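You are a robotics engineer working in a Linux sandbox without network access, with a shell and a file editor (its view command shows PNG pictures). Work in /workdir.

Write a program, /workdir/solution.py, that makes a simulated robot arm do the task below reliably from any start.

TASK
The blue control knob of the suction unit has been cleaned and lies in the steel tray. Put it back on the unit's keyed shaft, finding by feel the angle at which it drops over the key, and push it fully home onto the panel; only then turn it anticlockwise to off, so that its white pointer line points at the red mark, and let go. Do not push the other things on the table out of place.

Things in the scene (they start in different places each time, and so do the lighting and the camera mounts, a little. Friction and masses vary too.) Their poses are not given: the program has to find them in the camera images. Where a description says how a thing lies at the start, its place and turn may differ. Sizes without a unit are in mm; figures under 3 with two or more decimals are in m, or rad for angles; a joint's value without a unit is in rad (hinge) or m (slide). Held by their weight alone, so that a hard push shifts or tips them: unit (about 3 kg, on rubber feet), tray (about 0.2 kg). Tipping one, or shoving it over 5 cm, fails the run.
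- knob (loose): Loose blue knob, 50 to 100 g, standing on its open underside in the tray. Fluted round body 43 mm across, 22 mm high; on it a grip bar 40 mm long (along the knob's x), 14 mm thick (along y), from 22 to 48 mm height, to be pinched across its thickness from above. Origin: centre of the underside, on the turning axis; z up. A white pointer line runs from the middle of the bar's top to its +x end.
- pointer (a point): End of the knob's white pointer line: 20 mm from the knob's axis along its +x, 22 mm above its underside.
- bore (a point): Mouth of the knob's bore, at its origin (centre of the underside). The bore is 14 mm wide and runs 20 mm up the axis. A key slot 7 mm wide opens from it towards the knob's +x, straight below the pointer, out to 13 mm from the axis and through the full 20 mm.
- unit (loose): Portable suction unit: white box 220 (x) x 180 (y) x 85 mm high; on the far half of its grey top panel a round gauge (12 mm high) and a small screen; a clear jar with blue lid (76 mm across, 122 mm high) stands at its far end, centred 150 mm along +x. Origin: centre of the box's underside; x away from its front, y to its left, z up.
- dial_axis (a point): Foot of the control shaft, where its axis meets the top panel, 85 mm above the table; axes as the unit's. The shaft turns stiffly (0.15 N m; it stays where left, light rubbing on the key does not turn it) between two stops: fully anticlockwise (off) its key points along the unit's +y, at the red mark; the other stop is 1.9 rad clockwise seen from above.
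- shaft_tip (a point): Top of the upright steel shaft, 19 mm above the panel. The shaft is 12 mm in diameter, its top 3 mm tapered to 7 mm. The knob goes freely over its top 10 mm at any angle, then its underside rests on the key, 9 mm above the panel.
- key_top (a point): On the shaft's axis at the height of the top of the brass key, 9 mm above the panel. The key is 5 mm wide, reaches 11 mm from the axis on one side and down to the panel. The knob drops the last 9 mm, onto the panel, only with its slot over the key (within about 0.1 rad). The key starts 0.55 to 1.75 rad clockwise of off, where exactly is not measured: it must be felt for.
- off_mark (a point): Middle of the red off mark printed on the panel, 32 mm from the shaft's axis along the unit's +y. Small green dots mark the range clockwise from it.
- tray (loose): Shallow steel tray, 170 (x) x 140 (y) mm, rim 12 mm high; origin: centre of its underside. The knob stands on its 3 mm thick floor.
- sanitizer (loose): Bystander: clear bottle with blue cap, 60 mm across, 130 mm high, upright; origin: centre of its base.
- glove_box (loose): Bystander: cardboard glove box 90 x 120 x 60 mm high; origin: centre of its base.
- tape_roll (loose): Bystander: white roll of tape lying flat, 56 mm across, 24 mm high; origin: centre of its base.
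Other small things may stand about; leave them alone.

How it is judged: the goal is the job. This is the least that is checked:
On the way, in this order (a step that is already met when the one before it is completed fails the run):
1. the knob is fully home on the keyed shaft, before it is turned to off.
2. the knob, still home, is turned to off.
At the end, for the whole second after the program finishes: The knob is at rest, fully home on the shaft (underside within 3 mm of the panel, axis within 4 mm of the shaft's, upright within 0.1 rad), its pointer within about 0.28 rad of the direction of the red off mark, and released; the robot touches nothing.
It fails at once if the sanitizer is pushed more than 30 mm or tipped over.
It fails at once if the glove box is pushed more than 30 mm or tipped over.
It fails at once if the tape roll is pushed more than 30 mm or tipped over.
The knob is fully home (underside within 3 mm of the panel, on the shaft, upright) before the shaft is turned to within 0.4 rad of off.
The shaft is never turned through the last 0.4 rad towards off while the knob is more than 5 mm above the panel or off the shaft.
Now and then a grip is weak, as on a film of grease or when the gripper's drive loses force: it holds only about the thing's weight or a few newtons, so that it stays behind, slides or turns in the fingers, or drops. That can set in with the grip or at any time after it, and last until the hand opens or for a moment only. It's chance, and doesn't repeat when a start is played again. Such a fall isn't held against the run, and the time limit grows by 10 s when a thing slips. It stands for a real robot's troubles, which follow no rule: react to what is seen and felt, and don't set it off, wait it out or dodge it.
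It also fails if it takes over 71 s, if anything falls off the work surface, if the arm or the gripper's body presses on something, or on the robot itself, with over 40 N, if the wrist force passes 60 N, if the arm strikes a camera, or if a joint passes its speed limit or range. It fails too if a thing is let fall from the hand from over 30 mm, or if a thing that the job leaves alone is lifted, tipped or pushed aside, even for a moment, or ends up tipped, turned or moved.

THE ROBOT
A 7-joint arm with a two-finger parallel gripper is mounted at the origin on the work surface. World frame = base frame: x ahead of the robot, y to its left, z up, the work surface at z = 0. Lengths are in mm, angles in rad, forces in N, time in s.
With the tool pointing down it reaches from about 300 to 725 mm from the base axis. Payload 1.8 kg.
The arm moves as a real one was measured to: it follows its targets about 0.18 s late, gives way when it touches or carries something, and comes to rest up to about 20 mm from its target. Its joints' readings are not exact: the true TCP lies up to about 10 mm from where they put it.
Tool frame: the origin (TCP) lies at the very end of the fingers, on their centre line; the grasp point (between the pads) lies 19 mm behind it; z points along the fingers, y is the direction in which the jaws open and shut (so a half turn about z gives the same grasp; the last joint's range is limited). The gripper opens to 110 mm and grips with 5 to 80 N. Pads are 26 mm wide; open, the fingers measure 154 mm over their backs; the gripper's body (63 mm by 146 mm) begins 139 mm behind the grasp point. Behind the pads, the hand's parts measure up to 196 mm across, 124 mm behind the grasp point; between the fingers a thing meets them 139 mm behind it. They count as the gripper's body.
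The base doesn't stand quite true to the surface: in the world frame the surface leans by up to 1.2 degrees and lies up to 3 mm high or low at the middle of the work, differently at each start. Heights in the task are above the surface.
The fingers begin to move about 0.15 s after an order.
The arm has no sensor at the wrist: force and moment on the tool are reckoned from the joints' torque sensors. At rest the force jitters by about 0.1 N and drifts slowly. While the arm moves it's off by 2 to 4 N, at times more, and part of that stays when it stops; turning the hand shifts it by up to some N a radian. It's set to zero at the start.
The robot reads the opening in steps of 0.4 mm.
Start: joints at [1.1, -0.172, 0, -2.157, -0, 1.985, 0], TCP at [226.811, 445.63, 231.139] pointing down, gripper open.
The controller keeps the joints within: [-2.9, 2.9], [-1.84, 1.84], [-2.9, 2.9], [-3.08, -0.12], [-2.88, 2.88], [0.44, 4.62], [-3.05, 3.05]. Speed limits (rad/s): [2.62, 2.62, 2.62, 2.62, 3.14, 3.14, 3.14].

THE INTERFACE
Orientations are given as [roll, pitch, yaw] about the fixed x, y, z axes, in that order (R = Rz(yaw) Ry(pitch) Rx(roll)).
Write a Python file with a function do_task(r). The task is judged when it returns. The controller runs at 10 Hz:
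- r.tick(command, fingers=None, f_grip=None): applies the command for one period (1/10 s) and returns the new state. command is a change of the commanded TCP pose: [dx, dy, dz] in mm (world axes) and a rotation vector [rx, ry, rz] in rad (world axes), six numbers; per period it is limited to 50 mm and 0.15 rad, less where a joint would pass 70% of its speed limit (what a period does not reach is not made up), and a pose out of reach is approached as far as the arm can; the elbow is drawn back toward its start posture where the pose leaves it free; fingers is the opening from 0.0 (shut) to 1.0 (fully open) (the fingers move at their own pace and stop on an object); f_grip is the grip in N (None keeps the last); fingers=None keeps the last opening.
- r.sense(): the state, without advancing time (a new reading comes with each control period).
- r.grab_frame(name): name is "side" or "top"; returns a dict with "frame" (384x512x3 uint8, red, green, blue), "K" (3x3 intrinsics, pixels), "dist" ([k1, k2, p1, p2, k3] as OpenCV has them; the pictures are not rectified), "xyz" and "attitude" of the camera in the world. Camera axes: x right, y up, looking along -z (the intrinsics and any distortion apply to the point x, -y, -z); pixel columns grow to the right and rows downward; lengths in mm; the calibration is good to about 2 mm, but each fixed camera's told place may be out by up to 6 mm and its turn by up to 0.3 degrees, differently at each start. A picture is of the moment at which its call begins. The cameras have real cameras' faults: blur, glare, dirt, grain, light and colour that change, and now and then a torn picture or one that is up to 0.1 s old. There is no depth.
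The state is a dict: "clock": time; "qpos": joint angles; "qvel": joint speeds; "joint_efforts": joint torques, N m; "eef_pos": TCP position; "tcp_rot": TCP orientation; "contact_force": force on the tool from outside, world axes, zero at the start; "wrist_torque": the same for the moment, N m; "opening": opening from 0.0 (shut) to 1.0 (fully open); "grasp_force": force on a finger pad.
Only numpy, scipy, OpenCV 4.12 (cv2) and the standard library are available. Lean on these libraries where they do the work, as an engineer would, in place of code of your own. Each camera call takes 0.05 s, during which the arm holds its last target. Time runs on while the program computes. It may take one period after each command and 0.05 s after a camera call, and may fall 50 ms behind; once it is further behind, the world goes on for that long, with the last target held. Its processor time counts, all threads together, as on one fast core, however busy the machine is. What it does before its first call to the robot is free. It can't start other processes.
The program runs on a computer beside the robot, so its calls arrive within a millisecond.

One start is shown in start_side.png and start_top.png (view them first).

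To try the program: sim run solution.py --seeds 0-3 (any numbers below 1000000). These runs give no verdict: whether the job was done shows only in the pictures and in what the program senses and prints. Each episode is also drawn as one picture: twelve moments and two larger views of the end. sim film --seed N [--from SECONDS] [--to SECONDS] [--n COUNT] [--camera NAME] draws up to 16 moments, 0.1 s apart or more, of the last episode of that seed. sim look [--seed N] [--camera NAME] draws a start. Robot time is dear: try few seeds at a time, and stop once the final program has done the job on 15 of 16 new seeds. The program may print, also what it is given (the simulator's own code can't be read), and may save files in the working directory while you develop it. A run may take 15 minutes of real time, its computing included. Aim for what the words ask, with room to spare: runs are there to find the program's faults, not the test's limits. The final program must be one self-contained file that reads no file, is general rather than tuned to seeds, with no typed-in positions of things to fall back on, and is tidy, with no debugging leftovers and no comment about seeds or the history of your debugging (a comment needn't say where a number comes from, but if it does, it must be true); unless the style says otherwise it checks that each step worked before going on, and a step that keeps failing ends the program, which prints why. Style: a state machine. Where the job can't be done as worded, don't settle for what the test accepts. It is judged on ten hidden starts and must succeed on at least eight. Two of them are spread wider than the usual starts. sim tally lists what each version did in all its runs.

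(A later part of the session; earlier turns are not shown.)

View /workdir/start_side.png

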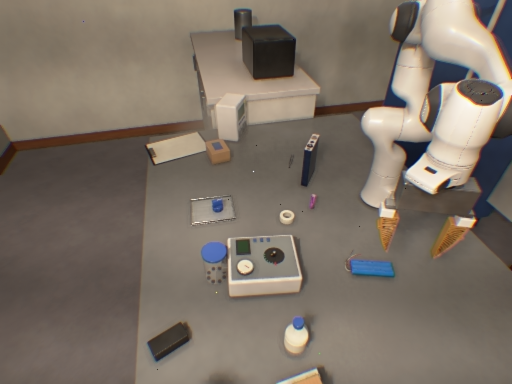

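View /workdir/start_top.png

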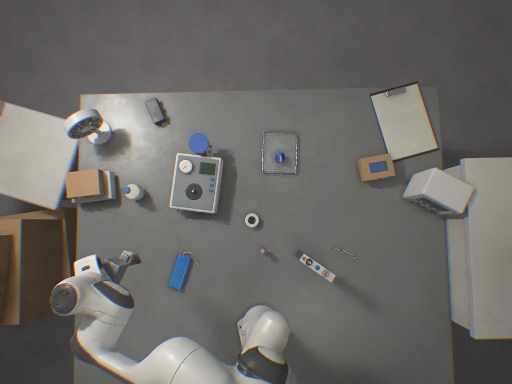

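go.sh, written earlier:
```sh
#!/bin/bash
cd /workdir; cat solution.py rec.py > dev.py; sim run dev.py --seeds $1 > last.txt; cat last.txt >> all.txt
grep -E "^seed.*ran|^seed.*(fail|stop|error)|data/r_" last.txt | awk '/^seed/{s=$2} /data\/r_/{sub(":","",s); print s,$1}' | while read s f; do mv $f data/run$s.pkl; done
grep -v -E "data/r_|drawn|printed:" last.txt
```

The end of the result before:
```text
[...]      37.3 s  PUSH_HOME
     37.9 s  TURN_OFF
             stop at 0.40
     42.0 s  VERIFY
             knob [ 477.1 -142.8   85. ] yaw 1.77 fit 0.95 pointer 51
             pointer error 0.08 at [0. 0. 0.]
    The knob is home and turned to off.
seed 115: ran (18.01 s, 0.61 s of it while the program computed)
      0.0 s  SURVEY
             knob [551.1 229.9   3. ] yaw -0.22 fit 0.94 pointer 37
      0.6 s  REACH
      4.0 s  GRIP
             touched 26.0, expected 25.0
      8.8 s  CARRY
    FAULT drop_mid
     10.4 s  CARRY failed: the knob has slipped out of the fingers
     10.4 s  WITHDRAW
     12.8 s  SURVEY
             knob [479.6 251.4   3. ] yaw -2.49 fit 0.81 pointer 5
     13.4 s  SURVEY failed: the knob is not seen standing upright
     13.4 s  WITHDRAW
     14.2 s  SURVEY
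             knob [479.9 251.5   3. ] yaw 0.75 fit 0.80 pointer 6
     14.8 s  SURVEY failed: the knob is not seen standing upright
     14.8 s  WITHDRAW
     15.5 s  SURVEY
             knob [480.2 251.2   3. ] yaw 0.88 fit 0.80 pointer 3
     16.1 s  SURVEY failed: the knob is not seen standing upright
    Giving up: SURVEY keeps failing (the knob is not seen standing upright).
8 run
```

```bash
cd /workdir && wc -l solution.py && cat -n solution.py | sed -n 1,480p
```

```bash
cd /workdir && cat -n solution.py | sed -n 481,1100p
```

```bash
cd /workdir && cat inj.py rec.py go.sh goi.sh pl.py ed.py
```

```text
822 solution.py
     1	"""Put the suction unit's knob back on its keyed shaft and turn it to off.
     2	
     3	The top camera finds the unit and the knob. Cameras and joint readings are each out by more
     4	than the bore forgives, so the fine work is relative: the side camera compares the fingers with
     5	the knob, and later the knob with the dial, while touch supplies the height that one view lacks.
     6	
     7	SURVEY -> REACH -> GRIP -> CARRY -> GAUGE -> MOUNT -> FIND_KEY -> PUSH_HOME -> TURN_OFF -> VERIFY
     8	
     9	Lengths are in mm, angles in rad, forces in N.
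    10	"""
    11	from collections import Counter, deque
    12	from enum import Enum, auto
    13	
    14	import cv2
    15	import numpy as np
    16	from scipy.optimize import least_squares
    17	from scipy.spatial.transform import Rotation
    18	
    19	cv2.setNumThreads(1)
    20	
    21	# The knob.
    22	BODY_RADIUS, BODY_TOP = 21.5, 22.0
    23	BAR_HALF_LENGTH, BAR_HALF_THICK, BAR_TOP = 20.0, 7.0, 48.0
    24	TRAY_FLOOR = 3.0
    25	
    26	# The unit; places on its panel are given from the dial's axis, in the unit's axes.
    27	PANEL_Z, KEY_TOP, SHAFT_TOP = 85.0, 9.0, 19.0
    28	DISC_RADIUS = 32.5
    29	PANEL_CENTRE = np.array([35.0, 0.0, 0.0])
    30	FREE_SPOT = np.array([-43.0, -30.0, 0.0])
    31	KEY_RANGE = (0.55, 1.75)  # clockwise of off
    32	MOST_PLAY = 0.4           # of the hand against the shaft, each way, through pads, bore and slot
    33	
    34	# The robot.
    35	PERIOD = 0.1
    36	TIME_LIMIT = 71.0
    37	FULL_OPENING = 110.0
    38	STRADDLE_OPENING = 34.0
    39	GRIP_FORCE = 50.0
    40	PAD_TWIST = 0.07  # how far the knob trails the hand in the soft fingers
    41	WRIST_RANGE = 2.95
    42	TRAVEL_Z, CARRY_Z = 200.0, 165.0
    43	FLANGE_LENGTH, TOOL_LENGTH = 107.0, 348.3
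    44	LINKS = [(0, 333, 0), (0, 0, -np.pi / 2), (0, 316, np.pi / 2), (82.5, 0, np.pi / 2),
    45	         (-82.5, 384, -np.pi / 2), (0, 0, np.pi / 2), (88, 0, np.pi / 2)]
    46	JOINT_STIFFNESS = np.diag([40.0, 30, 50, 25, 35, 25, 10])             # N m/rad
    47	FLANGE_STIFFNESS = np.diag([400e-6] * 3 + [15.0] * 3)                 # N m/mm^2 and N m/rad
    48	JOINT_FRICTION = np.array([0.45, 1.2, 0.45, 0.95, 0.3, 0.68, 0.25])   # N m, a little under the whole
    49	FRICTION_RAMP = np.array([12, 5, 12, 6, 20, 10, 10]) * 1e-3            # the lag that calls for all of it
    50	
    51	# The lenses draw the red picture a little larger and the blue one a little smaller.
    52	COLOUR_SCALES = (1.005, 1.0, 0.9946)
    53	
    54	UP = np.array([0.0, 0.0, 1.0])
    55	
    56	
    57	class State(Enum):
    58	    SURVEY = auto()
    59	    REACH = auto()
    60	    GRIP = auto()
    61	    CARRY = auto()
    62	    GAUGE = auto()
    63	    MOUNT = auto()
    64	    FIND_KEY = auto()
    65	    PUSH_HOME = auto()
    66	    TURN_OFF = auto()
    67	    VERIFY = auto()
    68	    REGRIP = auto()
    69	    PUT_DOWN = auto()
    70	    WITHDRAW = auto()
    71	    DONE = auto()
    72	
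    73	
    74	class Setback(Exception):
    75	    """A step did not work: why, and the state that may put it right."""
    76	
    77	    def __init__(self, why, remedy=State.WITHDRAW):
    78	        super().__init__(why)
    79	        self.remedy = remedy
    80	
    81	
    82	def turn(angle):
    83	    return Rotation.from_rotvec(angle * UP).as_matrix()
    84	
    85	
    86	def wrap(angle):
    87	    return (angle + np.pi) % (2 * np.pi) - np.pi
    88	
    89	
    90	def at_z(point, z):
    91	    return np.array([point[0], point[1], z])
    92	
    93	
    94	def grid(half_x, half_y, step):
    95	    x, y = np.meshgrid(np.arange(-half_x, half_x + 0.01, step), np.arange(-half_y, half_y + 0.01, step))
    96	    return np.stack([x, y, np.zeros_like(x)], -1)
    97	
    98	
    99	def inside(distance, blur=1.0):
   100	    return 0.5 - 0.5 * np.tanh(distance / blur)
   101	
   102	
   103	def fit(misfit, start, step):
   104	    """Least squares with difference steps wide enough to span the pixel grid."""
   105	    def jacobian(q):
   106	        return np.stack([misfit(q + d) - misfit(q - d) for d in np.eye(len(q)) * step], 1) / (2 * step)
   107	    return least_squares(misfit, start, jacobian, max_nfev=10, xtol=1e-2, ftol=1e-4)
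   108	
   109	
   110	# ---------------------------------------------------------------- seeing
   111	
   112	class View:
   113	    """Several pictures from one camera, merged into one with less grain."""
   114	
   115	    def __init__(self, shots):
   116	        shot = shots[0]
   117	        self.K, self.dist = np.array(shot["K"], float), np.array(shot["dist"], float)
   118	        self.origin = np.array(shot["xyz"], float)
   119	        self.axes = Rotation.from_euler("xyz", shot["attitude"]).as_matrix() * [1, -1, -1]
   120	        frames = np.array([s["frame"] for s in shots])
   121	        merged = (frames.sum(0, dtype=np.float32) - frames.max(0) - frames.min(0)) / (len(frames) - 2)
   122	        height, width = merged.shape[:2]
   123	        middle = ((width - 1) / 2, (height - 1) / 2)
   124	        self.image = cv2.merge([
   125	            cv2.warpAffine(channel, cv2.getRotationMatrix2D(middle, 0, 1 / scale), (width, height),
   126	                           flags=cv2.INTER_CUBIC, borderMode=cv2.BORDER_REPLICATE)
   127	            for channel, scale in zip(cv2.split(merged), COLOUR_SCALES)])
   128	
   129	    def project(self, points):
   130	        c = (points - self.origin) @ self.axes
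   131	        x, y = c[..., 0] / c[..., 2], c[..., 1] / c[..., 2]
   132	        k1, k2, p1, p2, k3 = self.dist
   133	        r2 = x * x + y * y
   134	        gain = 1 + r2 * (k1 + r2 * (k2 + r2 * k3))
   135	        u = x * gain + 2 * p1 * x * y + p2 * (r2 + 2 * x * x)
   136	        v = y * gain + 2 * p2 * x * y + p1 * (r2 + 2 * y * y)
   137	        return np.stack([self.K[0, 0] * u + self.K[0, 2], self.K[1, 1] * v + self.K[1, 2]], -1)
   138	
   139	    def ray(self, point):
   140	        return (point - self.origin) / np.linalg.norm(point - self.origin)
   141	
   142	    def slide(self, point, z):
   143	        """The point at height z that looks the same as the given one."""
   144	        ray = self.ray(point)
   145	        return point + ray * (z - point[2]) / ray[2]
   146	
   147	    def sample(self, points):
   148	        return cv2.remap(self.image, self.project(points).astype(np.float32), None, cv2.INTER_CUBIC,
   149	                         borderMode=cv2.BORDER_REPLICATE)
   150	
   151	    def window(self, point, reach):
   152	        """Columns and rows, as a block, of the pixels within some mm of a point."""
   153	        half = int(reach * self.K[0, 0] / np.linalg.norm(point - self.origin)) + 2
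   154	        spans = [np.clip(np.arange(-half, half + 1) + int(round(middle)), 0, size - 1)
   155	                 for middle, size in zip(self.project(point), self.image.shape[1::-1])]
   156	        return np.stack(np.meshgrid(*spans), -1)
   157	
   158	    def colours(self, pixels):
   159	        return self.image[pixels[..., 1], pixels[..., 0]]
   160	
   161	    def outline(self, solids, pixels):
   162	        """Signed distance of pixels from the outline of some convex solids, negative inside."""
   163	        distances = []
   164	        for corners in solids:
   165	            points = self.project(corners)
   166	            hull = points[cv2.convexHull(points.astype(np.float32), returnPoints=False).ravel()]
   167	            edge = np.roll(hull, -1, 0) - hull
   168	            normal = np.c_[edge[:, 1], -edge[:, 0]] / np.linalg.norm(edge, axis=1)[:, None]
   169	            distances.append((pixels @ normal.T - (hull * normal).sum(1)).max(-1))
   170	        return np.min(distances, 0)
   171	
   172	
   173	def blueness(rgb):
   174	    return (rgb[..., 2] - (rgb[..., 0] + rgb[..., 1]) / 2) / (rgb.mean(-1) + 40)
   175	
   176	
   177	def knob_solids(yaw):
   178	    around = np.linspace(0, 2 * np.pi, 24, endpoint=False)
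   179	    body = [[BODY_RADIUS * np.cos(a), BODY_RADIUS * np.sin(a), z] for a in around for z in (0, BODY_TOP)]
   180	    bar = [[x * BAR_HALF_LENGTH, y * BAR_HALF_THICK, z]
   181	           for x in (-1, 1) for y in (-1, 1) for z in (BODY_TOP, BAR_TOP)]
   182	    return [np.array(body), np.array(bar) @ turn(yaw).T]
   183	
   184	
   185	def finger_solids(yaw, opening):
   186	    """The two orange wedges, from the TCP."""
   187	    sections = ((0, 11.5, 3.0), (95, 14.5, 43.0))  # height, half width, thickness
   188	    return [np.array([[x * half, side * (opening / 2 + y * thick), z]
   189	                      for z, half, thick in sections for x in (-1, 1) for y in (0, 1)]) @ turn(yaw).T
   190	            for side in (-1, 1)]
   191	
   192	
   193	def panel_pattern(points, blur):
   194	    """Brightness of the unit's top (rim, panel, dial disc, gauge, screen) and where it applies."""
   195	    x, y = points[..., 0], points[..., 1]
   196	
   197	    def box(centre, half_x, half_y):
   198	        return np.maximum(abs(x - centre[0]) - half_x, abs(y - centre[1]) - half_y)
   199	
   200	    shade = (1.0 - 0.5 * inside(box(PANEL_CENTRE, 102, 82), blur)
   201	             - 0.35 * inside(np.hypot(x, y) - DISC_RADIUS, blur)
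   202	             + 0.5 * inside(np.hypot(x - 93, y - 42) - 25, blur)
   203	             - 0.3 * inside(box((95, -40), 23, 30), blur))
   204	    return shade.astype(np.float32), (box(PANEL_CENTRE, 108, 88) < 0).astype(np.float32)
   205	
   206	
   207	def best_match(score, area, patch):
   208	    _, peak, _, (column, row) = cv2.minMaxLoc(np.nan_to_num(score, posinf=0, neginf=0))
   209	    return peak, area[row + len(patch) // 2, column + len(patch) // 2].copy()
   210	
   211	
   212	def table_area(z, step):
   213	    """Everything the arm can reach in front of it, with a margin."""
   214	    return grid(420, 660, step) + [540, 0, z]
   215	
   216	
   217	def find_unit(top):
   218	    """The foot of the shaft and the unit's yaw."""
   219	    area = table_area(PANEL_Z, 3.0)
   220	    grey = cv2.GaussianBlur(top.sample(area).mean(-1), (0, 0), 0.8)[::2, ::2]
   221	    patch = grid(174, 174, 6.0)
   222	    matches = []
   223	    for yaw in np.arange(-1.2, 1.21, 0.08):
   224	        shade, mask = panel_pattern(patch @ turn(yaw), 4.0)
   225	        score = cv2.matchTemplate(grey, shade, cv2.TM_CCOEFF_NORMED, mask=mask)
   226	        matches.append((*best_match(score, area[::2, ::2], patch), yaw))
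   227	    peak, dial, yaw = max(matches, key=lambda match: match[0])
   228	    if peak < 0.4:
   229	        raise Setback("the suction unit is not to be seen")
   230	
   231	    local = grid(108, 88, 3.0) + PANEL_CENTRE
   232	    shade = panel_pattern(local, 3.0)[0].ravel()
   233	    x, y = local[..., 0].ravel(), local[..., 1].ravel()
   234	    lit = np.linalg.qr(np.stack([shade, shade * x, shade * y, x, y, np.ones_like(x)], 1))[0]
   235	
   236	    def misfit(q):
   237	        seen = top.sample(local @ turn(yaw + q[2] / 100).T + dial + at_z(q, 0)).mean(-1).ravel()
   238	        return (seen - lit @ (lit.T @ seen)) / seen.std()
   239	
   240	    q = fit(misfit, np.zeros(3), 0.7).x
   241	    return dial + at_z(q, 0), yaw + q[2] / 100
   242	
   243	
   244	def find_disc(view, guess, unit_yaw):
   245	    """The middle of the dark disc round the shaft, where this view puts it on the panel.
   246	
   247	    Only the brightening outwards at its edge is used, which survives when glare whitens the disc.
   248	    """
   249	    # The red mark and the shaft's bright tip spoil parts of the edge, the dots its green channel.
   250	    angles = np.linspace(0, 2 * np.pi, 90, endpoint=False)
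   251	    away = view.ray(guess)
   252	    angles = angles[(abs(wrap(angles - unit_yaw - np.pi / 2)) > 0.25)
   253	                    & (abs(wrap(angles - np.arctan2(away[1], away[0]))) > 0.3)]
   254	    spokes = np.c_[np.cos(angles), np.sin(angles), np.zeros_like(angles)]
   255	
   256	    def brightness(points):
   257	        return view.sample(points)[..., ::2].mean(-1)
   258	
   259	    centres = guess + grid(32, 32, 2.0).reshape(-1, 1, 3)
   260	    steps = brightness(centres + (DISC_RADIUS + 3.5) * spokes) - brightness(centres + (DISC_RADIUS - 2) * spokes)
   261	    scores = np.mean(steps / (abs(steps) + 4), 1)
   262	    if scores.max() < 0.2:
   263	        raise Setback("the dial is not to be seen")
   264	
   265	    centre = centres[scores.argmax(), 0]
   266	    radii = DISC_RADIUS + np.arange(-7, 7.01, 0.5)
   267	    for _ in range(3):
   268	        rise = np.maximum(np.gradient(brightness(centre + spokes[:, None] * radii[:, None]), axis=1), 0) ** 2 + 1e-6
   269	        edge = rise @ radii / rise.sum(1)
   270	        weight = np.minimum(np.sqrt(rise.sum(1) / np.median(rise.sum(1))), 1)
   271	        design = weight[:, None] * (spokes + UP)
   272	        circle = least_squares(lambda q: design @ q - weight * edge, DISC_RADIUS * UP, lambda q: design,
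   273	                               loss="soft_l1", f_scale=0.5)
   274	        centre = centre + at_z(circle.x, 0)
   275	    return centre
   276	
   277	
   278	def find_blue_round(top):
   279	    """A point in the most knob-like blue patch on the table."""
   280	    area, patch = table_area(PANEL_Z, 3.0), grid(39, 39, 3.0)
   281	    blue = blueness(top.sample(area))
   282	    shape = inside(np.linalg.norm(patch, axis=-1) - BODY_RADIUS, 4.0).astype(np.float32)
   283	    score = cv2.matchTemplate(blue, shape, cv2.TM_CCOEFF_NORMED)
   284	    score[cv2.matchTemplate(blue, shape, cv2.TM_CCOEFF) < 0.04 * shape.var() * shape.size] = 0
   285	    peak, point = best_match(score, area, patch)
   286	    if peak < 0.78:
   287	        raise Setback("the knob is not to be seen")
   288	    return point
   289	
   290	
   291	def fit_knob(view, base, yaw):
   292	    """The middle of the knob's underside, on the level of the guess, and how well its outline fits."""
   293	    solids = knob_solids(yaw)
   294	    for _ in range(2):
   295	        pixels = view.window(base + BODY_TOP * UP, 40).reshape(-1, 2)
   296	        blue = blueness(view.colours(pixels))
   297	        low, high = np.percentile(blue, [40, 96])
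   298	        seen = np.clip((blue - low) / (0.8 * (high - low) + 1e-6), 0, 1)
   299	
   300	        def misfit(q):
   301	            return inside(view.outline([s + base + at_z(q, 0) for s in solids], pixels)) - seen
   302	
   303	        solution = fit(misfit, np.zeros(2), 0.5)
   304	        base = base + at_z(solution.x, 0)
   305	    return base, 1 - solution.fun.var() / (seen.var() + 1e-6)
   306	
   307	
   308	def find_pointer(top, base):
   309	    """The direction of the white line on the bar, and how much it stands out."""
   310	    yaws, shifts = np.arange(-np.pi, np.pi, 0.03), np.arange(-7.5, 7.6, 0.5)
   311	    strip = np.array([[x, y, BAR_TOP] for y in shifts for x in np.arange(2.0, 18.1, 2.0)])
   312	    points = np.einsum("aij,pj->api", Rotation.from_rotvec(np.outer(yaws, UP)).as_matrix(), strip) + base
   313	    grey = top.sample(points).mean(-1).reshape(len(yaws), len(shifts), -1)
   314	    # The line may pass a little beside the axis as fitted, at a price.
   315	    ridge = (grey[:, 10:-10] - np.maximum(grey[:, :-20], grey[:, 20:])).mean(-1)
   316	    ridge = (ridge * (1 - (shifts[10:-10] / 9) ** 2)).max(1)
   317	    best = yaws[ridge.argmax()]
   318	    weight = np.maximum(ridge - 0.8 * ridge.max(), 0) * (abs(wrap(yaws - best)) < 0.6) + 1e-9
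   319	    return best + np.average(wrap(yaws - best), weights=weight), ridge.max()
   320	
   321	
   322	def find_newcomer(view, backdrop, solids, guess, directions, top, colour_weight, reach, ignore=()):
   323	    """Where a thing stands that was not there in the backdrop, and how clearly it shows.
   324	
   325	    The thing is shifted from the guess along two directions, by about reach at most, until the
   326	    picture is best explained as smooth colour inside its outline and the backdrop, in any smooth
   327	    shadow, outside. Rows above the height top and what the solids to ignore hide are left out.
   328	    """
   329	    pixels = view.window(guess + 20 * UP, 50)
   330	    pixels = pixels[pixels[:, 0, 1] > view.project(guess + top * UP)[1]]
   331	    seen, behind = view.colours(pixels), backdrop.colours(pixels)
   332	    channels = (np.array([[4, 4, 4], [6, 0, -6], [-3, 6, -3]]).T * [1, colour_weight, colour_weight] / 12)
   333	    blurs = np.array([0.7, 1.3, 1.3])
   334	
   335	    def distance(shapes, q):
   336	        return view.outline([s + guess + q @ directions for s in shapes], pixels)[..., None].astype(np.float32)
   337	
   338	    def smooth(image, weight, width):
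   339	        spread = cv2.GaussianBlur(weight, (0, 0), width)[..., None]
   340	        return cv2.GaussianBlur(image * weight, (0, 0), width) / (spread + 1e-4)
   341	
   342	    def misfit(q):
   343	        edge = distance(solids, q)
   344	        within, without = inside(edge + 1, 0.5) * used, inside(1 - edge, 0.5) * used
   345	        thing = smooth(seen, within, 2.0)
   346	        ground = behind * (smooth(seen, without, 4.0) + 10) / (smooth(behind, without, 4.0) + 10)
   347	        error = used * ((seen - ground) @ channels - inside(edge, blurs) * ((thing - ground) @ channels))
   348	        return (error / (1 + (error / 25) ** 2) ** 0.25).ravel()
   349	
   350	    used = inside(1 - distance(ignore, np.zeros(2)), 0.5) if ignore else 1
   351	    shifts = grid(reach, reach, 4.0).reshape(-1, 3)[:, :2]
   352	    costs = [np.sum(misfit(q) ** 2) / 2 for q in shifts]
   353	    solution = fit(misfit, shifts[np.argmin(costs)], 0.5)
   354	    return guess + solution.x @ directions, 1 - solution.cost / np.median(costs)
   355	
   356	
   357	def find_fingers(view, backdrop, tcp, yaw, opening):
   358	    """Where the TCP is seen; its distance from the camera is taken from the guess."""
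   359	    right = np.cross(view.ray(tcp), UP)
   360	    right /= np.linalg.norm(right)
   361	    across = np.array([right, np.cross(right, view.ray(tcp))])
   362	    return find_newcomer(view, backdrop, finger_solids(yaw, opening), tcp, across, 50, 2.5, 20)
   363	
   364	
   365	def find_held_knob(view, backdrop, base, yaw, opening):
   366	    """The middle of the held knob's underside, on the level of the guess, and how blue it is there."""
   367	    knob, fingers = knob_solids(yaw), [f + BODY_TOP * UP for f in finger_solids(yaw, opening)]
   368	    level = np.eye(3)[:2]
   369	    base, _ = find_newcomer(view, backdrop, knob + fingers, base, level, 65, 2.5, 24)
   370	    base, _ = find_newcomer(view, backdrop, knob, base, level, 30, 5.0, 4, ignore=fingers)
   371	    pixels = view.window(base, 30)
   372	    body = view.outline([knob[0] + base], pixels) < 0
   373	    gain = blueness(view.colours(pixels)) - blueness(backdrop.colours(pixels))
   374	    return base, np.median(gain[body])
   375	
   376	
   377	# ---------------------------------------------------------------- moving
   378	
   379	def friction_offset(joints, wish):
   380	    """The change of the commanded pose that overcomes friction in the joints a wished motion needs."""
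   381	    frame, origins, axes = np.eye(4), [], []
   382	    for (a, d, twist), angle in zip(LINKS, joints):
   383	        ct, st, c, s = np.cos(twist), np.sin(twist), np.cos(angle), np.sin(angle)
   384	        frame = frame @ [[c, -s, 0, a], [s * ct, c * ct, -st, -d * st], [s * st, c * st, ct, d * ct], [0, 0, 0, 1]]
   385	        origins.append(frame[:3, 3])
   386	        axes.append(frame[:3, 2])
   387	    flange, tool = [np.hstack([np.cross(axes, origins[-1] + length * axes[-1] - origins), axes]).T
   388	                    for length in (FLANGE_LENGTH, TOOL_LENGTH)]
   389	    torques = JOINT_FRICTION * np.clip(np.linalg.pinv(tool) @ wish / FRICTION_RAMP, -1, 1)
   390	    return tool @ np.linalg.solve(JOINT_STIFFNESS + flange.T @ FLANGE_STIFFNESS @ flange, torques)
   391	
   392	
   393	def pointing_down(yaw):
   394	    return Rotation.from_euler("xyz", [np.pi, 0, yaw])
   395	
   396	
   397	class Arm:
   398	    """Holds the tool upright at a goal position and yaw.
   399	
   400	    The joints stick within several mm of their targets, so each is given its friction on top
   401	    in the direction it has to go, and an integrator takes out the sag. An axis left out of
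   402	    that feedback is a spring of about 0.75 N/mm, which is how the arm presses on things.
   403	    """
   404	
   405	    FREE = np.ones(6)
   406	    FEELING = np.array([1, 1, 0, 1, 1, 1])
   407	    YIELDING = np.zeros(6)
   408	    ERROR_LIMIT = np.array([5.0] * 3 + [0.015] * 3)
   409	
   410	    def __init__(self, robot):
   411	        self.robot = robot
   412	        state = robot.sense()
   413	        self.states = deque([state] * 3, maxlen=3)
   414	        self.goal, self.goal_yaw = np.array(state["eef_pos"]), state["tcp_rot"][2]
   415	        self.sent = self.goal.copy(), Rotation.from_euler("xyz", state["tcp_rot"])
   416	        self.goals = deque([(self.goal, self.goal_yaw)] * 3, maxlen=3)
   417	        self.trim = np.zeros(6)
   418	        self.holding = False
   419	        self.faltered = False  # the grip has been weak at some time since the fingers closed
   420	
   421	    @property
   422	    def position(self):
   423	        return np.array(self.states[-1]["eef_pos"])
   424	
   425	    @property
   426	    def yaw(self):
   427	        return self.goal_yaw + wrap(self.states[-1]["tcp_rot"][2] - self.goal_yaw)
   428	
   429	    @property
   430	    def lag(self):
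   431	        return self.goal_yaw - self.yaw
   432	
   433	    @property
   434	    def support(self):
   435	        return np.mean([state["contact_force"][2] for state in self.states][-2:])
   436	
   437	    @property
   438	    def opening(self):
   439	        return self.states[-1]["opening"] * FULL_OPENING
   440	
   441	    @property
   442	    def sinking(self):
   443	        return self.states[-2]["eef_pos"][2] - self.states[-1]["eef_pos"][2] > 0.4
   444	
   445	    @property
   446	    def clock(self):
   447	        return self.states[-1]["clock"]
   448	
   449	    def error_from(self, position, yaw):
   450	        attitude = Rotation.from_euler("xyz", self.states[-1]["tcp_rot"])
   451	        return np.r_[position - self.position, (pointing_down(yaw) * attitude.inv()).as_rotvec()]
   452	
   453	    def step(self, goal=None, yaw=None, servo=FREE, pressing=False, opening=None):
   454	        """One control period; servo marks the axes that have feedback."""
   455	        goal = self.goal if goal is None else np.array(goal, float)
   456	        yaw = self.goal_yaw if yaw is None else yaw
   457	        advance = np.r_[-3 * UP if pressing else goal - self.goal, 0, 0, yaw - self.goal_yaw]
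   458	        self.goal, self.goal_yaw = goal, yaw
   459	        error = servo * self.error_from(*self.goals[0])
   460	        error = np.clip(error, -self.ERROR_LIMIT, self.ERROR_LIMIT)
   461	        self.goals.append((goal, yaw))
   462	        self.trim = np.clip(self.trim + 0.15 * error, -5 * self.ERROR_LIMIT, 5 * self.ERROR_LIMIT)
   463	        offset = self.trim + 0.4 * error + friction_offset(self.states[-1]["qpos"], error + 3 * advance)
   464	        position, attitude = goal + offset[:3], Rotation.from_rotvec(offset[3:]) * pointing_down(yaw)
   465	        command = np.r_[position - self.sent[0], (attitude * self.sent[1].inv()).as_rotvec()]
   466	        self.sent = position, attitude
   467	        fingers = None if opening is None else opening / FULL_OPENING
   468	        self.states.append(self.robot.tick(command, fingers=fingers, f_grip=GRIP_FORCE))
   469	        if self.holding and self.opening < BAR_HALF_THICK:
   470	            self.holding = False
   471	            raise Setback("the knob has slipped out of the fingers")
   472	        if self.holding and (self.states[-1]["grasp_force"] < 0.7 * GRIP_FORCE or self.opening > 2 * BAR_HALF_THICK + 3):
   473	            self.faltered = True
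   474	
   475	    def move(self, goal, yaw=None, speed=300.0, servo=YIELDING, opening=None, until=None):
   476	        """A straight move that speeds up and slows down gently."""
   477	        start, start_yaw = self.goal, self.goal_yaw
   478	        yaw = start_yaw if yaw is None else yaw
   479	        seconds = max(np.linalg.norm(goal - start) / speed, abs(yaw - start_yaw) / 1.25)
   480	        cruise = int(np.ceil(seconds / PERIOD)) or 1
```

```text
   481	        pace = np.convolve(np.ones(cruise), np.ones(min(cruise, 4)))
   482	        for part in np.cumsum(pace) / pace.sum():
   483	            self.step(start + part * (goal - start), start_yaw + part * (yaw - start_yaw), servo, opening=opening)
   484	            if until and until():
   485	                break
   486	
   487	    def settle(self, tolerance):
   488	        for count in range(15):
   489	            self.step()
   490	            if count >= 2 and abs(self.error_from(self.goal, self.goal_yaw)[:3]).max() < tolerance:
   491	                break
   492	
   493	    def touch_down(self, lowest, speed=22.0):
   494	        """Sink until something holds the tool up, and return that height."""
   495	        unloaded = self.support
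   496	        while self.goal[2] > lowest - 12:
   497	            self.step(self.goal - speed * PERIOD * UP, servo=self.FEELING)
   498	            load = self.support - unloaded
   499	            if not self.sinking and (load > 2.5 and self.position[2] - self.goal[2] > 6 or load > 8):
   500	                height = self.position[2]
   501	                self.step(at_z(self.goal, height - 3), servo=self.YIELDING, pressing=True)
   502	                return height
   503	        raise Setback("there was nothing to touch where it should have been")
   504	
   505	    def rise(self, height):
   506	        """Go straight up until the tool is nearly at this height."""
   507	        self.move(at_z(self.goal, height), speed=120.0)
   508	        for _ in range(10):
   509	            if self.position[2] > height - 4:
   510	                break
   511	            self.step()
   512	
   513	    def set_fingers(self, opening, servo=FREE):
   514	        """Order an opening and wait until the fingers have stopped."""
   515	        for count in range(15):
   516	            self.step(servo=servo, opening=opening)
   517	            if count >= 3 and abs(self.states[-1]["opening"] - self.states[-2]["opening"]) * FULL_OPENING < 0.3:
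   518	                break
   519	
   520	    def look(self, camera, count):
   521	        shots = [self.robot.grab_frame(camera) for _ in range(count)]
   522	        self.states.append(self.robot.sense())
   523	        return View(shots)
   524	
   525	
   526	# ---------------------------------------------------------------- the job
   527	
   528	class Job:
   529	    """One method for each state; each returns the next state or raises a Setback."""
   530	
   531	    MAX_SETBACKS = 3
   532	
   533	    def __init__(self, robot):
   534	        self.arm = Arm(robot)
   535	        self.lookout = self.arm.goal.copy(), self.arm.goal_yaw
   536	        self.backdrop = None               # the latest side view without the arm in it
   537	        self.bare_panel = None             # the first one, with no knob on the unit either
   538	        self.dial = self.unit_yaw = None   # as the top camera sees them
   539	        self.knob = self.knob_yaw = None
   540	        self.side_dial = None              # as the side camera sees them
   541	        self.side_knob = None
   542	        self.side_error = np.zeros(3)      # the side camera's coordinates less the arm's
   543	        self.spot = None                   # the TCP with the knob standing on the panel's free spot
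   544	        self.home = None                   # the TCP with the knob fully home
   545	
   546	    def run(self):
   547	        state, setbacks = State.SURVEY, Counter()
   548	        while state is not State.DONE:
   549	            print(f"{self.arm.clock:5.1f} s  {state.name}")
   550	            try:
   551	                state = getattr(self, state.name.lower())()
   552	            except Setback as setback:
   553	                print(f"{self.arm.clock:5.1f} s  {state.name} failed: {setback}")
   554	                setbacks[state] += 1
   555	                if setbacks[state] >= self.MAX_SETBACKS:
   556	                    print(f"Giving up: {state.name} keeps failing ({setback}).")
   557	                    self.let_go()
   558	                    return
   559	                state = setback.remedy
   560	
   561	    @property
   562	    def off_yaw(self):
   563	        return self.unit_yaw + np.pi / 2
   564	
   565	    @property
   566	    def height(self):
   567	        """Of the held knob's underside above the panel."""
   568	        return self.arm.position[2] - self.home[2]
   569	
   570	    def see_knob(self, top):
   571	        """Where the knob stands and which way it points."""
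   572	        spot = find_blue_round(top)
   573	        on_panel = (top.slide(spot, PANEL_Z + BODY_TOP) - self.dial) @ turn(self.unit_yaw) - PANEL_CENTRE
   574	        level = PANEL_Z if (abs(on_panel[:2]) < [110, 90]).all() else TRAY_FLOOR
   575	        base = at_z(top.slide(spot, level + BODY_TOP), level)
   576	        base, quality = fit_knob(top, base, find_pointer(top, base)[0])
   577	        yaw, contrast = find_pointer(top, base)
   578	        print(f"         knob {base.round(1)} yaw {yaw:.2f} fit {quality:.2f} pointer {contrast:.0f}")
   579	        if quality < 0.7 or contrast < 8:
   580	            raise Setback("the knob is not seen standing upright")
   581	        return base, yaw
   582	
   583	    def centre_bar(self, body):
   584	        """Ease the bar to the middle of the hand by closing on it slowly from wide open."""
   585	        arm = self.arm
   586	        arm.set_fingers(2 * STRADDLE_OPENING)
   587	        arm.move(body + 12 * UP, speed=40.0, servo=arm.FREE)
   588	        for opening in np.arange(2 * STRADDLE_OPENING, 2 * BAR_HALF_THICK + 3, -5):
   589	            arm.step(opening=opening)
   590	        arm.set_fingers(arm.opening)
   591	        arm.set_fingers(STRADDLE_OPENING)
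   592	
   593	    def feel_for_body(self, expected):
   594	        """The height at which the open fingers meet the knob; they end up clear of it."""
   595	        touched = self.arm.touch_down(expected - 20, speed=28.0)
   596	        self.arm.rise(touched + 10)
   597	        print(f"         touched {touched:.1f}, expected {expected:.1f}")
   598	        return touched
   599	
   600	    def pinch(self, body):
   601	        """Close on the bar just above the knob's body, and say how to go on with it."""
   602	        arm = self.arm
   603	        arm.move(body + 10 * UP, speed=40.0, servo=arm.FREE)
   604	        arm.move(body + 1.5 * UP, speed=18.0, servo=arm.FREE)
   605	        arm.set_fingers(0, arm.YIELDING)
   606	        if abs(arm.opening - 2 * BAR_HALF_THICK) > 5:
   607	            raise Setback(f"the fingers closed to {arm.opening:.0f} mm, which is not the bar")
   608	        arm.holding, arm.faltered = True, False
   609	        on_shaft = self.home is not None and np.linalg.norm((arm.position - self.home)[:2]) < 18
   610	        if on_shaft and self.height < KEY_TOP / 2:
   611	            self.home = arm.position
   612	            return State.PUSH_HOME
   613	        return State.CARRY
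   614	
   615	    def check_grip(self, remedy):
   616	        if self.arm.faltered:
   617	            raise Setback("the grip has been weak, so the knob may have shifted in it", remedy)
   618	
   619	    def press(self, height, yaw=None):
   620	        """One period of pressing the knob towards a height while giving way sideways to the shaft."""
   621	        arm = self.arm
   622	        goal = arm.goal + 0.2 * (arm.position - arm.goal)
   623	        arm.step(at_z(goal, self.home[2] + height), yaw, arm.YIELDING, pressing=True)
   624	
   625	    def let_go(self):
   626	        arm = self.arm
   627	        arm.holding = False
   628	        arm.move(at_z(arm.goal, arm.position[2] + 1))
   629	        arm.set_fingers(STRADDLE_OPENING + 6, arm.YIELDING)
   630	        arm.move(at_z(arm.goal, max(arm.goal[2], TRAVEL_Z)), speed=200.0)
   631	
   632	    def survey(self):
   633	        """Find the dial, once, and the knob."""
   634	        top, self.backdrop = self.arm.look("top", 6), self.arm.look("side", 6)
   635	        if self.side_dial is None:
   636	            dial, self.unit_yaw = find_unit(top)
   637	            self.dial = find_disc(top, dial, self.unit_yaw)
   638	            self.side_dial = find_disc(self.backdrop, self.dial, self.unit_yaw)
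   639	            self.bare_panel = self.backdrop
   640	            print(f"         dial {self.dial.round(1)} side {self.side_dial.round(1)} off {self.off_yaw:.3f}")
   641	        self.knob, self.knob_yaw = self.see_knob(top)
   642	        guess = self.knob + self.side_dial - self.dial
   643	        seen, quality = fit_knob(self.backdrop, guess, self.knob_yaw)
   644	        print(f"         side knob {seen.round(1)} fit {quality:.2f}")
   645	        self.side_knob = seen if quality > 0.6 and np.linalg.norm(seen - guess) < 25 else guess
   646	        return State.REACH
   647	
   648	    def reach(self):
   649	        """Hover over the knob and see how far the fingers are from where the arm has them."""
   650	        arm = self.arm
   651	        bearing = np.arctan2(self.knob[1], self.knob[0])
   652	        yaw = bearing + np.clip(wrap(self.knob_yaw - bearing), -WRIST_RANGE, WRIST_RANGE)
   653	        arm.move(at_z(self.knob, TRAVEL_Z), yaw, speed=350.0, opening=STRADDLE_OPENING)
   654	        arm.move(self.knob + 100 * UP, speed=200.0)
   655	        arm.settle(3.0)
   656	        view = arm.look("side", 4)
   657	        seen, clarity = find_fingers(view, self.backdrop, arm.position, arm.yaw, arm.opening)
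   658	        print(f"         side error {(seen - arm.position).round(1)} fit {clarity:.2f}")
   659	        if clarity < 0.15 or np.linalg.norm(seen - arm.position) > 30:
   660	            raise Setback("the fingers are not to be seen")
   661	        self.side_error = seen - arm.position
   662	        return State.GRIP
   663	
   664	    def grip(self):
   665	        """Feel for the knob's body with a fingertip either side of the bar, then pinch the bar."""
   666	        arm = self.arm
   667	        body = self.backdrop.slide(self.side_knob + BODY_TOP * UP - self.side_error, self.knob[2] + BODY_TOP)
   668	        arm.move(body + 44 * UP, speed=100.0)
   669	        arm.settle(3.0)
   670	        touched = self.feel_for_body(body[2])
   671	        if touched > body[2] + 17:
   672	            body = self.backdrop.slide(body, touched - (BAR_TOP - BODY_TOP))
   673	            self.centre_bar(body)
   674	            touched = self.feel_for_body(body[2])
   675	        return self.pinch(self.backdrop.slide(body, touched))
   676	
   677	    def carry(self):
   678	        """Bring the knob over the panel's free spot, turned to where the search for the key begins."""
   679	        arm = self.arm
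   680	        spot = self.backdrop.slide(self.side_dial - self.side_error, PANEL_Z) + turn(self.unit_yaw) @ FREE_SPOT
   681	        start = arm.goal
   682	        arm.move(at_z(start, CARRY_Z), speed=180.0, until=lambda: arm.faltered)
   683	        if arm.faltered:
   684	            arm.move(at_z(start, min(arm.goal[2], start[2] + 20)), speed=180.0)
   685	            arm.touch_down(start[2] - 10, speed=35.0)
   686	            self.check_grip(State.REGRIP)
   687	        arm.move(at_z(spot, CARRY_Z), self.off_yaw - KEY_RANGE[0] + 0.2, speed=250.0)
   688	        arm.move(spot + (BODY_TOP + 24) * UP, speed=100.0)
   689	        arm.settle(3.0)
   690	        return State.GAUGE
   691	
   692	    def gauge(self):
   693	        """Stand the knob on the panel, and see in that plane how far it is from the dial."""
   694	        arm = self.arm
   695	        level = arm.touch_down(0.0)
   696	        if level < PANEL_Z:
   697	            raise Setback("the knob has come down beside the unit")
   698	        self.check_grip(State.REGRIP)
   699	        view = arm.look("side", 6)
   700	        guess = view.slide(arm.position + self.side_error - BODY_TOP * UP, PANEL_Z)
   701	        base, blue = find_held_knob(view, self.bare_panel, guess, arm.yaw, arm.opening)
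   702	        if blue < 0.02:
   703	            raise Setback("the knob is not seen standing on the panel")
   704	        self.spot = at_z(arm.position, level)
   705	        self.home = self.spot + self.side_dial - base
   706	        print(f"         base {((base - self.side_dial) @ turn(self.unit_yaw)).round(1)} blue {blue:.2f} home {self.home.round(1)}")
   707	        return State.MOUNT
   708	
   709	    def mount(self):
   710	        """Lower the bore over the shaft; if the knob lands on the tip, circle outwards until it drops."""
   711	        arm = self.arm
   712	        above = self.home + (SHAFT_TOP + 14) * UP
   713	        arm.rise(above[2])
   714	        arm.move(above, speed=100.0)
   715	        arm.settle(2.0)
   716	        while arm.goal[2] > self.home[2] + KEY_TOP + 2:
   717	            arm.step(arm.goal - 1.8 * UP, servo=arm.FEELING if self.height > SHAFT_TOP + 1 else arm.YIELDING)
   718	        for _ in range(2):
   719	            arm.step(servo=arm.YIELDING, pressing=True)
   720	        print(f"         height {self.height:.1f}")
   721	        self.check_grip(State.PUT_DOWN)
   722	        angle = 0.0
   723	        while self.height > SHAFT_TOP - 4:
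   724	            radius = 2.0 + 0.6 * angle
   725	            if radius > 11 or np.linalg.norm((arm.goal - arm.position)[:2]) > 10:
   726	                raise Setback("the bore does not go over the shaft", State.PUT_DOWN)
   727	            arm.step(self.home + turn(angle) @ [0, radius, SHAFT_TOP - 7], servo=arm.FEELING, pressing=True)
   728	            angle += 1.6 / radius
   729	        return State.FIND_KEY
   730	
   731	    def find_key(self):
   732	        """Rub the knob clockwise over the key, away from off, until its slot drops over it."""
   733	        arm = self.arm
   734	        for _ in range(4):
   735	            self.press(0)
   736	        print(f"         height {self.height:.1f} xy {(arm.position - self.home).round(1)}")
   737	        dropped = np.clip(self.height, KEY_TOP - 1, KEY_TOP + 1.5) - 3
   738	        for yaw in np.arange(arm.goal_yaw, self.off_yaw - KEY_RANGE[1] - 0.25, -0.035):
   739	            self.press(0, yaw)
   740	            if self.height < dropped:
   741	                return State.PUSH_HOME
   742	        raise Setback("the knob does not drop over the key", State.PUT_DOWN)
   743	
   744	    def push_home(self):
   745	        """Press the knob onto the panel, rocking it within the slot's play so that it cannot bind."""
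   746	        arm = self.arm
   747	        slot = arm.yaw
   748	        print(f"         key {self.off_yaw - slot:.2f}")
   749	        for count in range(25):
   750	            self.press(-14, slot + 0.04 * np.sin(count * np.pi / 3))
   751	            if count >= 5 and abs(self.height) < 3.5 and not arm.sinking:
   752	                print(f"         height {self.height:.1f} xy {(arm.position - self.home).round(1)}")
   753	                self.home = arm.position
   754	                return State.TURN_OFF
   755	        raise Setback(f"the knob stays {self.height:.0f} mm from the panel", State.PUT_DOWN)
   756	
   757	    def turn_off(self):
   758	        """Turn the shaft until its stop is felt, then take the slot's play back to the mark."""
   759	        arm = self.arm
   760	
   761	        def turn_to(yaw):
   762	            self.press(-5, yaw)
   763	            self.check_grip(State.REGRIP)
   764	            if self.height > 2:
   765	                raise Setback("the knob has risen off the panel", State.PUSH_HOME)
   766	            if arm.lag > 0.19:
   767	                raise Setback("the knob jams short of off", State.REGRIP)
   768	
   769	        for yaw in [*np.arange(arm.goal_yaw, self.off_yaw, 0.06), *self.off_yaw + np.arange(0, 0.11, 0.02)]:
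   770	            turn_to(yaw)
   771	        least_lag = np.inf
   772	        while arm.lag < least_lag + 0.004 and arm.yaw < self.off_yaw + MOST_PLAY:
   773	            least_lag = min(least_lag, arm.lag)
   774	            turn_to(arm.goal_yaw + 0.02)
   775	        print(f"         stop at {arm.yaw - self.off_yaw:.2f}")
   776	        mark = self.off_yaw - PAD_TWIST
   777	        for yaw in [*np.linspace(arm.yaw, mark, 5), mark, mark]:
   778	            self.press(-2, yaw)
   779	        return State.VERIFY
   780	
   781	    def verify(self):
   782	        """Let go and, if there is still time to put it right, check the knob from above."""
   783	        self.let_go()
   784	        if self.arm.clock > TIME_LIMIT - 15:
   785	            print("The knob was felt to go home and turn to off; no time is left to look.")
   786	            return State.DONE
   787	        self.arm.move(*self.lookout, speed=400.0)
   788	        base, yaw = self.see_knob(self.arm.look("top", 6))
   789	        print(f"         pointer error {wrap(yaw - self.off_yaw):.2f} at {(base - self.dial).round(1)}")
   790	        if np.linalg.norm(base - self.dial) > 8 or abs(wrap(yaw - self.off_yaw)) > 0.25:
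   791	            raise Setback("the knob is not on the dial, pointing at the red mark", State.SURVEY)
   792	        print("The knob is home and turned to off.")
   793	        return State.DONE
   794	
   795	    def regrip(self):
   796	        """Take a fresh hold of the knob where it stands."""
   797	        arm = self.arm
   798	        arm.holding = False
   799	        arm.move(arm.position + UP, arm.yaw)
   800	        arm.set_fingers(STRADDLE_OPENING, arm.YIELDING)
   801	        held = arm.goal
   802	        arm.rise(held[2] + 8)
   803	        return self.pinch(at_z(held, self.feel_for_body(held[2] - 5)))
   804	
   805	    def put_down(self):
   806	        """Take the knob off the shaft and stand it on the panel, to start afresh from there."""
   807	        arm = self.arm
   808	        above = self.spot + (SHAFT_TOP + 14) * UP
   809	        arm.rise(above[2])
   810	        arm.move(above, speed=100.0)
   811	        arm.touch_down(0.0, speed=35.0)
   812	        return State.REGRIP if arm.faltered else State.WITHDRAW
   813	
   814	    def withdraw(self):
   815	        """Let go and take the arm out of the cameras' way."""
   816	        self.let_go()
   817	        self.arm.move(*self.lookout, speed=400.0)
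   818	        return State.SURVEY
   819	
   820	
   821	def do_task(r):
   822	    Job(r).run()
```

```text

FAULTS={375735: 'weak_turn', 373954: 'weak_lift', 370176: 'drop_mount', 353899: 'miss-8', 352686: 'drop_sweep', 384523: 'weak_mount', 388650: 'blink_carry', 379179: 'drop_mid'}

_real_do_task = do_task
def do_task(r):
    import pickle
    LOG=[];PICS=[];box={}
    class P:
        def sense(s): return r.sense()
        def grab_frame(s,n):
            f=r.grab_frame(n); st=r.sense()
            if PICS and PICS[-1][1]==n and PICS[-1][4]==len(LOG): PICS[-1][2].append(f); PICS[-1][3]=st
            else: PICS.append([box.get('tag'),n,[f],st,len(LOG)])
            return f
        def tick(s,c,**k):
            f=box.get('fault') or FAULTS.get(int(PICS[0][2][0]['xyz'][0]*1000),'none'); box['fault']=f
            tag=box.get('tag'); n=box[tag]=box.get(tag,0)+1
            when={'drop_carry':('carry',22),'drop_mid':('carry',11),'drop_lift':('carry',2),'drop_mount':('mount',12),'drop_sweep':('find_key',6)}.get(f)
            if when and tag==when[0] and when[1]<=n<when[1]+3: k['fingers']=.2; box['shut']=True
            elif box.pop('shut',0) and k.get('fingers') is None: k['fingers']=0
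            if (f,tag,n) in(('weak_turn','turn_off',5),('weak_lift','carry',6),('weak_mount','mount',10),('blink_carry','carry',20)): box['weak']=1
            if k.get('fingers') or (f=='blink_carry' and n==22): box['weak']=0
            if box.get('weak'): k['f_grip']=5
            st=r.tick(c,**k); a=box['job'].arm
            LOG.append(dict(st,cmd=a.goal.copy(),cyaw=a.goal_yaw,tag=box.get('tag'),trim=a.trim.copy())); return st
    job=box['job']=Job(P())
    for st in State:
        n=st.name.lower()
        if hasattr(job,n):
            def w(f=getattr(job,n),n=n):
                box['tag']=n
                if n=='mount': job.home0=job.home.copy()
                fl=box.get('fault'); first=n not in box
                if first and n=='mount' and fl=='miss7': job.home+=[5,5,0]
                if first and n=='mount' and fl=='miss-8': job.home+=[-2,-8,0]
                if first and n=='grip' and fl=='bar': job.side_error+=turn(job.knob_yaw)@[0,17,0]
                if first and n=='reach' and FAULTS.get(int(PICS[0][2][0]['xyz'][0]*1000))=='reverse': job.knob_yaw+=np.pi
                if first and n=='carry': print('FAULT',fl)
                return f()
            setattr(job,n,w)
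    try: job.run()
    finally:
        name='data/r_%d.pkl'%int(abs(PICS[0][2][0]['xyz'][0])*1e6)
        pickle.dump((LOG,PICS,{k:v for k,v in vars(job).items() if isinstance(v,(np.ndarray,float))}),open(name,'wb')); print(name)

_real_do_task = do_task
def do_task(r):
    import pickle
    LOG=[];PICS=[];box={}
    class P:
        def sense(s): return r.sense()
        def grab_frame(s,n):
            f=r.grab_frame(n); st=r.sense()
            if PICS and PICS[-1][1]==n and PICS[-1][4]==len(LOG): PICS[-1][2].append(f); PICS[-1][3]=st
            else: PICS.append([box.get('tag'),n,[f],st,len(LOG)])
            return f
        def tick(s,c,**k):
            st=r.tick(c,**k); a=box['job'].arm
            LOG.append(dict(st,cmd=a.goal.copy(),cyaw=a.goal_yaw,tag=box.get('tag'),trim=a.trim.copy())); return st
    job=box['job']=Job(P())
    for st in State:
        n=st.name.lower()
        if hasattr(job,n):
            def w(f=getattr(job,n),n=n):
                box['tag']=n
                if n=='mount': job.home0=job.home.copy()
                return f()
            setattr(job,n,w)
    try: job.run()
    finally:
        name='data/r_%d.pkl'%int(abs(PICS[0][2][0]['xyz'][0])*1e6)
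        pickle.dump((LOG,PICS,{k:v for k,v in vars(job).items() if isinstance(v,(np.ndarray,float))}),open(name,'wb')); print(name)
#!/bin/bash
cd /workdir; cat solution.py rec.py > dev.py; sim run dev.py --seeds $1 > last.txt; cat last.txt >> all.txt
grep -E "^seed.*ran|^seed.*(fail|stop|error)|data/r_" last.txt | awk '/^seed/{s=$2} /data\/r_/{sub(":","",s); print s,$1}' | while read s f; do mv $f data/run$s.pkl; done
grep -v -E "data/r_|drawn|printed:" last.txt
#!/bin/bash
cd /workdir; cat solution.py inj.py > dev.py; sim run dev.py --seeds $1 > last.txt; cat last.txt >> all.txt
grep -E "^seed.*ran|^seed.*(fail|stop|error)|data/r_" last.txt | awk '/^seed/{s=$2} /data\/r_/{sub(":","",s); print s,$1}' | while read s f; do mv $f data/run$s.pkl; done
grep -v -E "data/r_|drawn|printed:" last.txt
import pickle,sys,numpy as np
L,P,k=pickle.load(open(sys.argv[1],'rb'))
tags=sys.argv[2].split(',') if len(sys.argv)>2 and sys.argv[2]!='all' else None
st=int(sys.argv[3]) if len(sys.argv)>3 else 1
f=lambda v,n=1,w=6:' '.join(f'{x:{w}.{n}f}' for x in v)
for i,s in enumerate(L):
    if (tags is None or s['tag'] in tags) and i%st==0:
        rp=s['tcp_rot']
        print(f"{s['clock']:5.1f} {s['tag'][:7]:7s} p",f(s['eef_pos']),'|c-p',f(s['cmd']-s['eef_pos'],1,5),'|F',f(s['contact_force'],1,5),'|M',f(s['wrist_torque'],2,5),'|r',f([(rp[0]%(2*np.pi))-np.pi,rp[1],rp[2],(s['cyaw']-rp[2]+np.pi)%(2*np.pi)-np.pi],3),'|g',f([s['opening']*110,s['grasp_force']],1,4))
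s=open('solution.py').read()
def rep(a,b,n=1):
    global s
    assert s.count(a)==n,(a,s.count(a)); s=s.replace(a,b)
def between(a,b,new):
    global s
    i=s.index(a); j=s.index(b,i); s=s[:i]+new+s[j:]
def done(): open('solution.py','w').write(s)
```

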